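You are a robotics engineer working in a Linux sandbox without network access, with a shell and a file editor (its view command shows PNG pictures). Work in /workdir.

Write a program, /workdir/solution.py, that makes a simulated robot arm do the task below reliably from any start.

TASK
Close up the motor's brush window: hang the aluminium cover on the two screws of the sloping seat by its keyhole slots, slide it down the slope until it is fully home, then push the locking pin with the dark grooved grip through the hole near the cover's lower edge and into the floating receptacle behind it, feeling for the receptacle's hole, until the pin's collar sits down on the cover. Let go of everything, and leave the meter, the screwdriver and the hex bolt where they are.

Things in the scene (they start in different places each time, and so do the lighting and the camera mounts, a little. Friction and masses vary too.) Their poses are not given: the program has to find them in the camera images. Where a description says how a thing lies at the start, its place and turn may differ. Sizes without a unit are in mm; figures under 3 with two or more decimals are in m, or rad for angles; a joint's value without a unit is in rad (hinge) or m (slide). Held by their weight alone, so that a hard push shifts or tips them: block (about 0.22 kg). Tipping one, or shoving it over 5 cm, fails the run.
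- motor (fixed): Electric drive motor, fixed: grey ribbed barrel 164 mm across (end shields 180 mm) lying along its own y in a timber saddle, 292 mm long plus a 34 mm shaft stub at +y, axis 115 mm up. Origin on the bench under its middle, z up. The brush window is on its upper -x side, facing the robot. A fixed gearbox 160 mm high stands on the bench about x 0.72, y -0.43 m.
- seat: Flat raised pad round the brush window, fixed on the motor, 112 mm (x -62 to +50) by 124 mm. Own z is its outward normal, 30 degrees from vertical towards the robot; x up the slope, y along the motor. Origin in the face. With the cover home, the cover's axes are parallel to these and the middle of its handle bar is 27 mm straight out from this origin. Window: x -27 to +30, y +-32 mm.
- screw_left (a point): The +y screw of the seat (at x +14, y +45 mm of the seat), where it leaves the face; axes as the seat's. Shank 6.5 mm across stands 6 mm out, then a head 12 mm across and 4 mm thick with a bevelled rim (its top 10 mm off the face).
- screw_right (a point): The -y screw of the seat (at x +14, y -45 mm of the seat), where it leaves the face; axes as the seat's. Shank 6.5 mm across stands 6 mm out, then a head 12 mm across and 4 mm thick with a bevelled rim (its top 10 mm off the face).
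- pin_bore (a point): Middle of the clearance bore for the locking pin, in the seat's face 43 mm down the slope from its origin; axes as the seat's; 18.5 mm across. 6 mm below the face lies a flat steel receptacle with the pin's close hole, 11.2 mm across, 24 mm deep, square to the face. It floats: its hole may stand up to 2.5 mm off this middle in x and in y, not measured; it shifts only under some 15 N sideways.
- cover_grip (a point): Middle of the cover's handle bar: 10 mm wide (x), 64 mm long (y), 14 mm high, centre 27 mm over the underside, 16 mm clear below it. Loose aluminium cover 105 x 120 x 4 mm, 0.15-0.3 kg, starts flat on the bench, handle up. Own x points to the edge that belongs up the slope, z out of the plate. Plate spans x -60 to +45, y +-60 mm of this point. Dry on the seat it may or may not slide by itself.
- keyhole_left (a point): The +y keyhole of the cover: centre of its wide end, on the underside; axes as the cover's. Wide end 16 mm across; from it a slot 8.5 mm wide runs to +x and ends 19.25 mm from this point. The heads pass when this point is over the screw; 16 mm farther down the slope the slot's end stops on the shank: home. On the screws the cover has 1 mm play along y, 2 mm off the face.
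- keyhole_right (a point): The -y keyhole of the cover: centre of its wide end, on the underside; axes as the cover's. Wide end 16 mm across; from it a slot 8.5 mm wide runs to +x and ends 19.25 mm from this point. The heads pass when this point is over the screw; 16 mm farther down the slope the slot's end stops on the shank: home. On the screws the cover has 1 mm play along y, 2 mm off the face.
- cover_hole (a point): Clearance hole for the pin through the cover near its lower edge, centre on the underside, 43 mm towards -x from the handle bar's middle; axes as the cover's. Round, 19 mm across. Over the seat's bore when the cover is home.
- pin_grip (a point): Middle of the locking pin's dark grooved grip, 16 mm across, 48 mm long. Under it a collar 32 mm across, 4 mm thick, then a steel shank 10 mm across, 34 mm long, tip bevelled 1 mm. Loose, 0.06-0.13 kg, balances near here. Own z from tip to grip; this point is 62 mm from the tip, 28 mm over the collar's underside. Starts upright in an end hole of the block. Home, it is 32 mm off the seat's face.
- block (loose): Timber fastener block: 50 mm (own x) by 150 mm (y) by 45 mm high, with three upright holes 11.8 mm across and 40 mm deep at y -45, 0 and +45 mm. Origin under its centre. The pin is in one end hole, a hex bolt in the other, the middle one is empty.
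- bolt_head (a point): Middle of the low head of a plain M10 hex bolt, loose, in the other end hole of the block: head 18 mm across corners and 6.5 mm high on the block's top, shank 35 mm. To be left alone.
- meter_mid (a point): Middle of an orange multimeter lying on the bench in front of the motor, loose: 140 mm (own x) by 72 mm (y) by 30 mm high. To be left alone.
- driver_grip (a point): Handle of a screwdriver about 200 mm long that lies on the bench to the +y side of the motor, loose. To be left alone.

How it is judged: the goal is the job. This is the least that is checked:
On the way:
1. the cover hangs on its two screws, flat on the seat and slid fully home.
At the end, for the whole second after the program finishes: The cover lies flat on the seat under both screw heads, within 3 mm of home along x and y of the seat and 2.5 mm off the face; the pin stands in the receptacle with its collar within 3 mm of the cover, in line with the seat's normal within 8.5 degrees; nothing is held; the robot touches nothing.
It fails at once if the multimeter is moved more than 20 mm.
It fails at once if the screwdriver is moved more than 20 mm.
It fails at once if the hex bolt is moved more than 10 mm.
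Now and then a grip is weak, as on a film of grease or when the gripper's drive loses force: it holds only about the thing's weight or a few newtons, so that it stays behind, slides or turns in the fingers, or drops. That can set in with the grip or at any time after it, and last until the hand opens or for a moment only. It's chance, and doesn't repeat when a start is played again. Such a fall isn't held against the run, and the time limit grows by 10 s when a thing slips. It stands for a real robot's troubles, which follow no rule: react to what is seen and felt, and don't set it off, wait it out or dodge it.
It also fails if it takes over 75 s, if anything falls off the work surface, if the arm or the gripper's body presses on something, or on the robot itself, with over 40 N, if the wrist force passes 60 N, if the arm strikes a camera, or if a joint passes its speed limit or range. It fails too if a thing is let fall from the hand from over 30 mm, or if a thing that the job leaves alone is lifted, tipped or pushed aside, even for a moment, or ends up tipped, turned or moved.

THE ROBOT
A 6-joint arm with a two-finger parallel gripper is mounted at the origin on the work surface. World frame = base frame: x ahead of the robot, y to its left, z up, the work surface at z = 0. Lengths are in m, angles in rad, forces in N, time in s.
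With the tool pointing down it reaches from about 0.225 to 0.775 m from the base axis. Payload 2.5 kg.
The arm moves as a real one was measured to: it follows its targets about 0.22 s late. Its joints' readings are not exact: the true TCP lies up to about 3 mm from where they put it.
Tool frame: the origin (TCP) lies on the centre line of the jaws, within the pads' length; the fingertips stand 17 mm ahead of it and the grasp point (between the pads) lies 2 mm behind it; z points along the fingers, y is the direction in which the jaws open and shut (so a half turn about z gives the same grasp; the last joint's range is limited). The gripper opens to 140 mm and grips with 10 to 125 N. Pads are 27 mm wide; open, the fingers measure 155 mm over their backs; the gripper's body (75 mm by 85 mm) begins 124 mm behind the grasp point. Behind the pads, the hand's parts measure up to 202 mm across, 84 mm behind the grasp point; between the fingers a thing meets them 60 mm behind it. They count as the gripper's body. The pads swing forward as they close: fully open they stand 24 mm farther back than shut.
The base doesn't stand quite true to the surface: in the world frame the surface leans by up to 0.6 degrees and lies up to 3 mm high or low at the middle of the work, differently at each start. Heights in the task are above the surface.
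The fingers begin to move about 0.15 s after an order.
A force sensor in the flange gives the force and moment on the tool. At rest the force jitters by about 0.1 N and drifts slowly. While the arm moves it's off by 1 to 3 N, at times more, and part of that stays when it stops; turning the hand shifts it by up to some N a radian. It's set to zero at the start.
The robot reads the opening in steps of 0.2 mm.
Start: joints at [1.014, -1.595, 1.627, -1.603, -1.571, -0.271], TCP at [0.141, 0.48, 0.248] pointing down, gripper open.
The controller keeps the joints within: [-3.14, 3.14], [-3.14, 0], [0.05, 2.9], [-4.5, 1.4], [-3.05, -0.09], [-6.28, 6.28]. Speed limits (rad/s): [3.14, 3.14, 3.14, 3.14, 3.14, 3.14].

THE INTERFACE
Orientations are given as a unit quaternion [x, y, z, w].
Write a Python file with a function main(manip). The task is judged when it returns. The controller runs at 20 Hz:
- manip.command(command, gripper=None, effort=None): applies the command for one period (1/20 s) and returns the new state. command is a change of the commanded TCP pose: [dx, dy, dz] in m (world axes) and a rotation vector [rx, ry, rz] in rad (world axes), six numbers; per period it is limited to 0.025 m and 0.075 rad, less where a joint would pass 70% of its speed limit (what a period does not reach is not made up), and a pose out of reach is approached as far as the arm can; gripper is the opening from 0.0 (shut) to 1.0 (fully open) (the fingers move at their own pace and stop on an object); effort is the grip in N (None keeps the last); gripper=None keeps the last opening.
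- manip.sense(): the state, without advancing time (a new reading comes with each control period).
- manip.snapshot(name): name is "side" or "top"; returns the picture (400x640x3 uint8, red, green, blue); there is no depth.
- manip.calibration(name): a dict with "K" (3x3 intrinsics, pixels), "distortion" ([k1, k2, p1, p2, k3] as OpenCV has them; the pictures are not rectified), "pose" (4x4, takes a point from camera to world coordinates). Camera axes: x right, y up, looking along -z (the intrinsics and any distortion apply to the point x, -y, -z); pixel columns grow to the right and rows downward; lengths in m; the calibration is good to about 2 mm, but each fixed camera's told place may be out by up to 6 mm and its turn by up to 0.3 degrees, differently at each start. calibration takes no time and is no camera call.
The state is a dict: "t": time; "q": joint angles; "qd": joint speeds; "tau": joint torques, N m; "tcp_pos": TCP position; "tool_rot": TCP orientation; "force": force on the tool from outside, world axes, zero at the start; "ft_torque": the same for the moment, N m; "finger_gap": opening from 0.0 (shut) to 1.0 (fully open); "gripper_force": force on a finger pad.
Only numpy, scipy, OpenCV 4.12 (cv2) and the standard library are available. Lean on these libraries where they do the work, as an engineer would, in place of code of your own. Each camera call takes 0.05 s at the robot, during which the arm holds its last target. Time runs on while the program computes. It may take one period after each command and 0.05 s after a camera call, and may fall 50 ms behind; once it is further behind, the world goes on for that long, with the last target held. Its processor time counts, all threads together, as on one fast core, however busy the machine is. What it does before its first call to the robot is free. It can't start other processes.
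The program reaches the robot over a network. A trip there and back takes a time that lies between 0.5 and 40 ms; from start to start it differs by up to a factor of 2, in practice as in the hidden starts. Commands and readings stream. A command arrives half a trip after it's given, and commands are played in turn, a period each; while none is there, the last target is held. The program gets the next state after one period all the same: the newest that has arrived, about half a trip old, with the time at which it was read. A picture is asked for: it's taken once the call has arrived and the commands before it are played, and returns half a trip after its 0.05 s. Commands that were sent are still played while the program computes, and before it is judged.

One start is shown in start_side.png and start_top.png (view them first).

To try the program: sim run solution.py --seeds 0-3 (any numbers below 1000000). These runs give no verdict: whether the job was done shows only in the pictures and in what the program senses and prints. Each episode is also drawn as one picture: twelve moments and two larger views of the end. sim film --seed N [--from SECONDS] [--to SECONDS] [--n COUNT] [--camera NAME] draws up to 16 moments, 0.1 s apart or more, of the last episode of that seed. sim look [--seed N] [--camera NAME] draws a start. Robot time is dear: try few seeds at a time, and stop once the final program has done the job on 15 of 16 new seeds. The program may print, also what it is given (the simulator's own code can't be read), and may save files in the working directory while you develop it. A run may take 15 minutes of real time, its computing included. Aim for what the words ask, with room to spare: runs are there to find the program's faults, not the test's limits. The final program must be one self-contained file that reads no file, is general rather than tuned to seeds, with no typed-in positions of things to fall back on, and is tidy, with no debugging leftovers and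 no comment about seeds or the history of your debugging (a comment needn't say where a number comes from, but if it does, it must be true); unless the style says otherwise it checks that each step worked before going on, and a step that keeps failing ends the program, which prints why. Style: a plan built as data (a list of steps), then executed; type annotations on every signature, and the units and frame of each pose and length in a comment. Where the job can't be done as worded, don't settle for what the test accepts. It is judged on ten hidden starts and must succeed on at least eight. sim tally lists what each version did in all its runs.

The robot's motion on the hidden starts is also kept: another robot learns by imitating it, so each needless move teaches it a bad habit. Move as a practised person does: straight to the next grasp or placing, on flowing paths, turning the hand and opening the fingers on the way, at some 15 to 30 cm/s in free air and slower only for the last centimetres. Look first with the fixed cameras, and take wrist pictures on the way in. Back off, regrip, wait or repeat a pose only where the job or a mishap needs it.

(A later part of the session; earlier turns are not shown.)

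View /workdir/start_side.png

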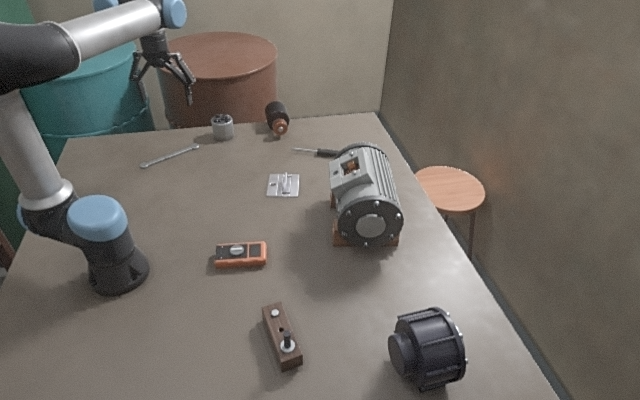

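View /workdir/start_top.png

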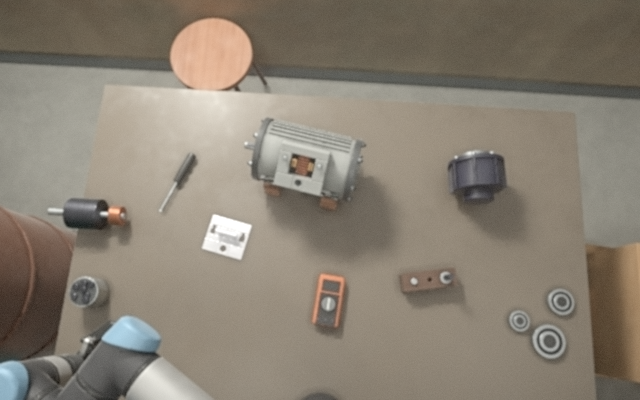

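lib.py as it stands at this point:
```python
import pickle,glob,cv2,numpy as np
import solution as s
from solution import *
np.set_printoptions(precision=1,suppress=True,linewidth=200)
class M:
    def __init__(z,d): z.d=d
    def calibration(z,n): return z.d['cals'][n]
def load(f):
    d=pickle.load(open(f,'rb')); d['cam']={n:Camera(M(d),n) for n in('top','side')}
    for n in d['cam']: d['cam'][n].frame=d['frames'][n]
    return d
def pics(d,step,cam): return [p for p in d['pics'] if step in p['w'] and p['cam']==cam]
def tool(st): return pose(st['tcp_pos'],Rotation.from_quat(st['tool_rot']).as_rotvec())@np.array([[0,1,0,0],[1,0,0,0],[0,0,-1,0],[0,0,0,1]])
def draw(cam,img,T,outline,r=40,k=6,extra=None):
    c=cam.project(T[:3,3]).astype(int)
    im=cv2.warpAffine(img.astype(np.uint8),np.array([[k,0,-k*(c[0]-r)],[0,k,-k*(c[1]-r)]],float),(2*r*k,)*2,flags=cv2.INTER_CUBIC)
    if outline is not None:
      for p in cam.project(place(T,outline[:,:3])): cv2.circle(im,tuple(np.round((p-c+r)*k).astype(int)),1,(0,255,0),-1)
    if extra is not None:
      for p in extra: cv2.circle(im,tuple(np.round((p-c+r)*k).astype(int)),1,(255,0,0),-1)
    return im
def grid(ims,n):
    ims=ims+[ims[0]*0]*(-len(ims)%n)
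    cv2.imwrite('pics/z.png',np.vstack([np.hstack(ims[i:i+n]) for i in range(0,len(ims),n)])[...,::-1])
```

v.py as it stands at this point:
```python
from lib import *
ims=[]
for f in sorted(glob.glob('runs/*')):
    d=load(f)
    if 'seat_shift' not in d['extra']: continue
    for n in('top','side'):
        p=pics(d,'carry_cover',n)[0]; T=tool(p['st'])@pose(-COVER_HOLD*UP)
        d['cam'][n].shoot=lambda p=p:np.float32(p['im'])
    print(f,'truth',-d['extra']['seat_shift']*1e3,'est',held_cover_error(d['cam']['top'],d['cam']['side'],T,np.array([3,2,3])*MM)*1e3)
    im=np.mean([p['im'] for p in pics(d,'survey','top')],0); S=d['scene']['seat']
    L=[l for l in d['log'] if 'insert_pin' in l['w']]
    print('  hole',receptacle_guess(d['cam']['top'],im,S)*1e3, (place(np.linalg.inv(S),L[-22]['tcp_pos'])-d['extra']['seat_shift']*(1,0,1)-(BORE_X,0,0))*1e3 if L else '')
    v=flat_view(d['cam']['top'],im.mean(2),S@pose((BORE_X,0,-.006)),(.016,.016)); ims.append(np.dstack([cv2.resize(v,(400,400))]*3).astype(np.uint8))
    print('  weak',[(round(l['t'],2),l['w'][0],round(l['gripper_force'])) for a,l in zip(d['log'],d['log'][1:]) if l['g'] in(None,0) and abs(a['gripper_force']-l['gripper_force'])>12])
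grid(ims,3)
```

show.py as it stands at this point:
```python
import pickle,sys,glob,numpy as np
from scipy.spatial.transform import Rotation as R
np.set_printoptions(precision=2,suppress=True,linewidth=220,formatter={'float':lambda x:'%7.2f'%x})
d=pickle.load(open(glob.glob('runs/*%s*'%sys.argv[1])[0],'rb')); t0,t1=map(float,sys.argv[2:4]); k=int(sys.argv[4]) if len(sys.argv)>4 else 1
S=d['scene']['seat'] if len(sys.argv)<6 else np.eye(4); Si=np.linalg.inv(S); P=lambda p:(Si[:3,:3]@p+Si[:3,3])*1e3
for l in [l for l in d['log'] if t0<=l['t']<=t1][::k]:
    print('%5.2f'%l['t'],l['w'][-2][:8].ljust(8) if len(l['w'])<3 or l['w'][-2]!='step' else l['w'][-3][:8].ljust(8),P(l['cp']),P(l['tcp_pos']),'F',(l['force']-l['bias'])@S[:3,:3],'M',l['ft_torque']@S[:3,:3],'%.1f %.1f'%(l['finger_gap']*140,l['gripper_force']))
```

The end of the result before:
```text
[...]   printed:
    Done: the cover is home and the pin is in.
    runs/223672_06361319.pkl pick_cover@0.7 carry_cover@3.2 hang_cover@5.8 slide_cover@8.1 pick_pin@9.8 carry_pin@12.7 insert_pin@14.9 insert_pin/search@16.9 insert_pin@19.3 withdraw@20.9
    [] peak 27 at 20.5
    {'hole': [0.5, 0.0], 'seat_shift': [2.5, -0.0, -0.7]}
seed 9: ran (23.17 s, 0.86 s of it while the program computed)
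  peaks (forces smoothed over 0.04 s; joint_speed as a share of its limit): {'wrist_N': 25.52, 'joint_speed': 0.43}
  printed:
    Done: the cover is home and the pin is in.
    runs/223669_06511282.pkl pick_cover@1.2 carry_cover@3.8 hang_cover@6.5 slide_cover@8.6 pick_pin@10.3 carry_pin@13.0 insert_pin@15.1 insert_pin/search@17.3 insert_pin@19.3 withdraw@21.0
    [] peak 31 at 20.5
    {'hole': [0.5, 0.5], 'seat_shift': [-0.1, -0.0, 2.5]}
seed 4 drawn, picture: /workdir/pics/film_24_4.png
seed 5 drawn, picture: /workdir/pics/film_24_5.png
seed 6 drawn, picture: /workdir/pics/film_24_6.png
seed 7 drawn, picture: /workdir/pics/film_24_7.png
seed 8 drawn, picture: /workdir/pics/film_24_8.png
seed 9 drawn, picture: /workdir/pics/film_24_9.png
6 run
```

```bash
cd /workdir; cat > v.py <<'E'
from lib import *
import sys
ims=[]
for f in sorted(glob.glob('runs/*'))[int(sys.argv[1]):]:
    d=load(f); S=d['scene']['seat']; Si=np.linalg.inv(S); e=d['extra']
    if 'seat_shift' not in e: continue
    L=lambda k,n=None:[l for l in d['log'] if k in l['w'] and (n is None or n in l['w'])]
    ch=np.linalg.inv(e['cover_home'])
    stop=place(ch,L('slide_cover','shove')[-1]['tcp_pos'])*1e3; lev=place(ch,L('hang_cover')[-1]['tcp_pos'])[2]*1e3
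    o='%s look %s resid %s'%(f[5:],(place(Si,e['cover_home'][:3,3])-COVER_HOLD*UP)*1e3,np.r_[stop[0]+.8,stop[1],lev])
    I=L('insert_pin','press')
    if I:
        ph=np.linalg.inv(e['pin_home']); o+=' | guess %s pin %s end z %.1f'%(e['hole']*1e3,place(ph,I[-12]['tcp_pos'])[:2]*1e3,place(ph,I[-1]['tcp_pos'])[2]*1e3)
        im=np.mean([p['im'] for p in pics(d,'survey','top')],0)
        v=flat_view(d['cam']['top'],im.mean(2),S@pose((BORE_X,0,-.006)),(.016,.016)); v=np.dstack([cv2.resize(v,(325,325))]*3).astype(np.uint8)
        h=place(ph,I[-12]['tcp_pos'])[:2]*1e4+162; cv2.circle(v,(int(h[0]),int(h[1])),56,(0,255,0))
        p=pics(d,'withdraw','side')
        if p: ims+=[cv2.resize(v,(320,320)),draw(d['cam']['side'],p[0]['im'],S,np.vstack([ring(-43,0,8,16,False)]),r=32,k=5)]
    print(o)
grid(ims,6)
E
python3 v.py 0; python3 show.py 223632 18 23.9 2; sim tally
```

View /workdir/pics/z.png

```text
223613_06610749.pkl look [ 6.4  2.5 -1.9] resid [-1.2 -0.1 -0. ] | guess [1.5 0.5] pin [1.2 1.1] end z -1.4
223613_06631294.pkl look [ 1.   1.6 -2.1] resid [ 0.6 -0.   1.2] | guess [ 0.5 -0.5] pin [-1.9 -0. ] end z 1.1
223614_06371260.pkl look [ 4.7 -1.3 -2.6] resid [-1.7 -0.1  0.9] | guess [ 0.  -0.5] pin [-0.1 -0.5] end z -0.1
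223632_06570694.pkl look [ 4.7  3.7 -0.9] resid [ 0.3 -0.1  1.3] | guess [ 1. -1.] pin [-0.8 -3. ] end z -5.6
223669_06511282.pkl look [ 0.8 -2.5  1.7] resid [-1.   0.1  0.9] | guess [0.5 0.5] pin [0.7 2.4] end z -2.0
223672_06361319.pkl look [ 3.4 -1.8 -1. ] resid [-1.   0.1  0.3] | guess [0.5 0. ] pin [-1.3  1.3] end z -1.1
18.01 press    [ -37.07   -0.99   56.78] [ -37.22   -1.01   59.26] F [  -0.33    0.25    0.13] M [   0.03    1.20    0.02] 13.5 58.4
18.11 press    [ -37.07   -0.99   55.68] [ -37.23   -0.99   58.14] F [  -0.57    0.06   -0.02] M [   0.03    1.19    0.02] 13.5 58.4
18.21 press    [ -37.07   -0.99   54.58] [ -37.23   -1.00   57.03] F [  -0.66   -0.02   -0.02] M [   0.03    1.20    0.02] 13.5 58.4
18.31 press    [ -37.07   -0.99   53.48] [ -37.23   -1.00   55.92] F [  -0.22   -0.22   -0.29] M [   0.03    1.19    0.02] 13.5 58.4
18.41 press    [ -37.07   -0.99   51.18] [ -37.24   -0.99   54.82] F [  -0.26    0.12   -0.09] M [   0.02    1.19    0.02] 13.5 58.4
18.51 press    [ -37.07   -0.99   47.68] [ -37.06   -1.01   53.63] F [  -2.63    0.14   11.60] M [   0.01    1.97    0.03] 13.5 59.6
18.61 press    [ -37.22   -0.99   52.69] [ -35.87   -0.98   52.85] F [  -5.63   -0.76   34.41] M [   0.01    3.12    0.05] 13.5 61.9
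18.71 press    [ -37.43   -0.99   52.52] [ -35.51   -0.94   53.22] F [  -1.85   -0.19   22.36] M [   0.05    1.58    0.03] 13.5 60.6
18.81 press    [ -37.45   -0.99   52.85] [ -35.69   -0.97   53.44] F [   0.96    0.03   15.42] M [   0.08    0.56    0.02] 13.5 60.0
18.91 press    [ -37.42   -0.99   53.01] [ -35.96   -0.98   53.57] F [   1.37   -0.37   11.83] M [   0.07    0.34    0.01] 13.5 59.6
19.01 press    [ -37.40   -0.99   53.10] [ -36.29   -0.99   53.63] F [   1.05   -0.48    9.40] M [   0.06    0.50    0.02] 13.5 59.4
19.11 search   [ -36.40   -0.98   53.16] [ -36.48   -0.98   53.68] F [   0.99   -0.40    7.88] M [   0.06    0.58    0.02] 13.5 59.3
19.21 search   [ -36.34   -0.70   53.16] [ -36.46   -0.96   53.70] F [  -0.11   -0.22    7.38] M [   0.03    0.92    0.02] 13.5 59.2
19.31 search   [ -36.70   -0.51   53.16] [ -36.24   -0.90   53.69] F [  -1.61   -0.31    8.95] M [  -0.06    1.52    0.03] 13.5 59.4
19.41 search   [ -37.17   -0.76   53.16] [ -36.19   -0.81   53.69] F [  -1.83   -1.07    9.25] M [  -0.25    1.67    0.03] 13.5 59.4
19.51 search   [ -37.35   -1.34   53.16] [ -36.27   -0.80   53.71] F [  -0.93   -0.49    8.05] M [  -0.26    1.32    0.02] 13.5 59.3
19.61 search   [ -37.11   -1.97   53.16] [ -36.41   -0.95   53.74] F [   0.05    0.18    6.82] M [   0.01    0.86    0.01] 13.5 59.2
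19.71 search   [ -36.52   -2.36   53.16] [ -36.49   -1.19   53.73] F [  -0.05    1.03    6.84] M [   0.42    0.87    0.02] 13.5 59.1
19.81 search   [ -35.78   -2.40   53.16] [ -36.42   -1.54   53.70] F [  -1.03    1.77    7.49] M [   0.65    1.27    0.02] 13.5 59.2
19.91 search   [ -35.09   -2.07   53.16] [ -36.09   -1.87   53.68] F [  -1.95    1.28    8.59] M [   0.49    1.66    0.03] 13.5 59.3
20.01 search   [ -34.62   -1.45   53.16] [ -35.56   -2.01   53.68] F [  -2.65    0.50    9.58] M [   0.23    1.84    0.03] 13.5 59.4
20.11 search   [ -34.44   -0.68   53.16] [ -34.96   -1.92   53.68] F [  -2.15    0.03    9.68] M [  -0.07    1.83    0.01] 13.5 59.4
20.21 search   [ -34.60    0.11   53.16] [ -34.46   -1.57   53.72] F [  -1.57   -0.49   10.01] M [  -0.34    1.71    0.01] 13.5 59.4
20.31 search   [ -35.04    0.79   53.16] [ -34.17   -1.02   53.73] F [  -1.16   -1.01    8.75] M [  -0.52    1.44    0.02] 13.5 59.3
20.41 search   [ -35.71    1.26   53.16] [ -34.15   -0.36   53.76] F [  -0.62   -1.46    8.19] M [  -0.54    1.15    0.02] 13.5 59.3
20.51 search   [ -36.51    1.48   53.17] [ -34.41    0.29   53.77] F [   0.20   -1.36    8.16] M [  -0.44    0.93    0.01] 13.5 59.2
20.61 search   [ -37.34    1.41   53.19] [ -34.93    0.82   53.79] F [   0.79   -0.77    7.58] M [  -0.29    0.79    0.01] 13.5 59.2
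20.71 search   [ -38.10    1.08   53.20] [ -35.61    1.15   53.80] F [   0.41   -0.76    7.58] M [  -0.13    0.72    0.01] 13.5 59.2
20.81 search   [ -38.73    0.52   53.20] [ -36.36    1.18   53.79] F [   0.96    0.10    7.32] M [   0.03    0.70    0.01] 13.5 59.1
20.91 search   [ -39.16   -0.20   53.20] [ -37.11    1.04   53.79] F [   0.82    0.79    7.19] M [   0.19    0.73    0.01] 13.5 59.1
21.01 search   [ -39.36   -1.03   53.20] [ -37.77    0.65   53.79] F [   0.72    1.23    7.32] M [   0.33    0.81    0.01] 13.5 59.1
21.11 search   [ -39.32   -1.88   53.20] [ -38.28    0.08   53.76] F [   0.24    1.40    7.43] M [   0.44    0.92    0.01] 13.5 59.1
21.21 search   [ -39.04   -2.68   53.20] [ -38.58   -0.63   53.73] F [   0.18    1.09    7.56] M [   0.51    1.04    0.01] 13.5 59.1
21.31 search   [ -38.55   -3.38   53.20] [ -38.69   -1.41   53.69] F [  -0.40    1.52    6.61] M [   0.51    1.16    0.03] 13.5 59.1
21.41 search   [ -37.89   -3.93   53.20] [ -38.61   -2.20   53.60] F [  -0.45    0.89    5.24] M [   0.40    1.20    0.03] 13.5 58.9
21.51 search   [ -37.12   -4.30   53.20] [ -38.65   -3.05   53.21] F [  -0.58    0.41   -0.48] M [   0.03    1.21    0.01] 13.5 58.4
21.61 press    [ -38.65   -3.05   52.65] [ -38.19   -3.62   53.10] F [  -0.19    0.40   -0.81] M [   0.01    1.16    0.01] 13.5 58.4
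21.71 press    [ -38.65   -3.05   51.55] [ -38.30   -3.49   52.98] F [  -0.43    0.33   -0.57] M [   0.03    1.19    0.01] 13.5 58.4
21.81 press    [ -38.65   -3.05   50.45] [ -38.55   -3.27   52.44] F [  -0.40    0.19   -0.43] M [   0.03    1.19    0.01] 13.5 58.4
21.91 press    [ -38.65   -3.05   49.35] [ -38.70   -3.15   51.61] F [  -0.19    0.58   -0.91] M [   0.03    1.18    0.02] 13.5 58.4
22.01 press    [ -38.65   -3.05   45.85] [ -38.76   -3.09   50.59] F [  -0.34    0.61   -0.42] M [   0.03    1.19    0.02] 13.5 58.4
22.11 press    [ -38.65   -3.05   42.35] [ -38.74   -3.06   48.87] F [  -0.21    0.40   -0.27] M [   0.03    1.19    0.02] 13.5 58.4
22.21 press    [ -38.65   -3.05   38.85] [ -38.76   -3.06   46.23] F [  -0.71    0.72    0.10] M [   0.04    1.19    0.01] 13.5 58.4
22.31 press    [ -38.65   -3.05   37.75] [ -38.80   -3.05   43.11] F [  -0.20   -0.03   -0.02] M [   0.03    1.20    0.01] 13.5 58.4
22.41 press    [ -38.65   -3.05   36.65] [ -38.83   -3.06   40.49] F [   0.27    0.21   -0.39] M [   0.03    1.18    0.01] 13.5 58.4
22.51 press    [ -38.65   -3.05   35.55] [ -38.84   -3.05   38.58] F [  -0.48    0.20   -0.10] M [   0.03    1.19    0.02] 13.5 58.4
22.61 press    [ -38.65   -3.05   34.45] [ -38.83   -3.05   37.14] F [  -0.33    0.27   -0.19] M [   0.04    1.18    0.01] 13.5 58.4
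22.71 press    [ -38.65   -3.05   33.35] [ -38.83   -3.05   35.89] F [  -0.14    0.78   -0.70] M [   0.03    1.18    0.02] 13.5 58.4
22.81 press    [ -38.65   -3.05   32.25] [ -38.82   -3.05   34.74] F [  -0.32    0.36   -0.65] M [   0.04    1.19    0.01] 13.5 58.4
22.91 press    [ -38.65   -3.05   31.15] [ -38.82   -3.04   33.61] F [  -0.29    0.53    0.01] M [   0.02    1.19    0.02] 13.5 58.4
23.01 press    [ -38.65   -3.05   30.05] [ -38.81   -3.05   32.51] F [  -0.53   -0.10   -0.20] M [   0.03    1.19    0.02] 13.5 58.4
23.11 press    [ -38.65   -3.05   28.95] [ -38.82   -3.05   31.40] F [  -0.49    0.20   -0.27] M [   0.04    1.19    0.02] 13.5 58.4
23.21 press    [ -38.65   -3.05   27.85] [ -38.82   -3.05   30.29] F [  -0.43    0.51   -0.35] M [   0.04    1.20    0.02] 13.5 58.4
23.31 press    [ -38.68   -3.05   29.34] [ -38.26   -3.05   29.75] F [  -3.61   -0.30   17.08] M [   0.01    2.31    0.04] 13.5 60.1
23.41 press    [ -38.93   -3.05   29.16] [ -38.02   -3.04   29.71] F [  -6.97   -0.59   22.00] M [  -0.12    3.45    0.04] 13.5 60.7
23.51 insert_p [ -38.06   -3.04   29.76] [ -38.10   -3.05   29.78] F [  -3.65   -0.25   14.33] M [  -0.06    2.23    0.04] 13.5 59.9
23.61 release  [ -38.06   -3.04   29.76] [ -38.15   -3.06   29.84] F [  -1.92   -0.29    8.96] M [  -0.07    1.73    0.04] 13.5 59.4
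23.71 release  [ -38.06   -3.04   29.76] [ -38.29   -3.04   29.71] F [  -0.28    0.09   -0.50] M [  -0.00    1.06    0.03] 19.4 0.0
23.81 fly      [ -38.06   -3.04   31.26] [ -38.19   -3.03   29.66] F [   0.16    0.12   -0.22] M [   0.02    1.02    0.02] 35.8 0.0
version 1, grab.py: 2 runs, on seeds 0-1; peak wrist force 0 N, highest fall 0 mm, largest shift of a thing to be left alone 0 mm
version 2, grab.py: 10 runs, on seeds 2-11; peak wrist force 0 N, highest fall 0 mm, largest shift of a thing to be left alone 0 mm
version 3, exp1.py: 2 runs, on seeds 0,3; peak wrist force 28 N, highest fall 0 mm, largest shift of a thing to be left alone 0 mm
version 4, dev.py: 4 runs, on seeds 0-3; peak wrist force 37 N, highest fall 0 mm, largest shift of a thing to be left alone 6 mm
version 5, dev.py: 6 runs, on seeds 4-9; peak wrist force 30 N, highest fall 0 mm, largest shift of a thing to be left alone 3 mm
The program as it stands hasn't run.
```

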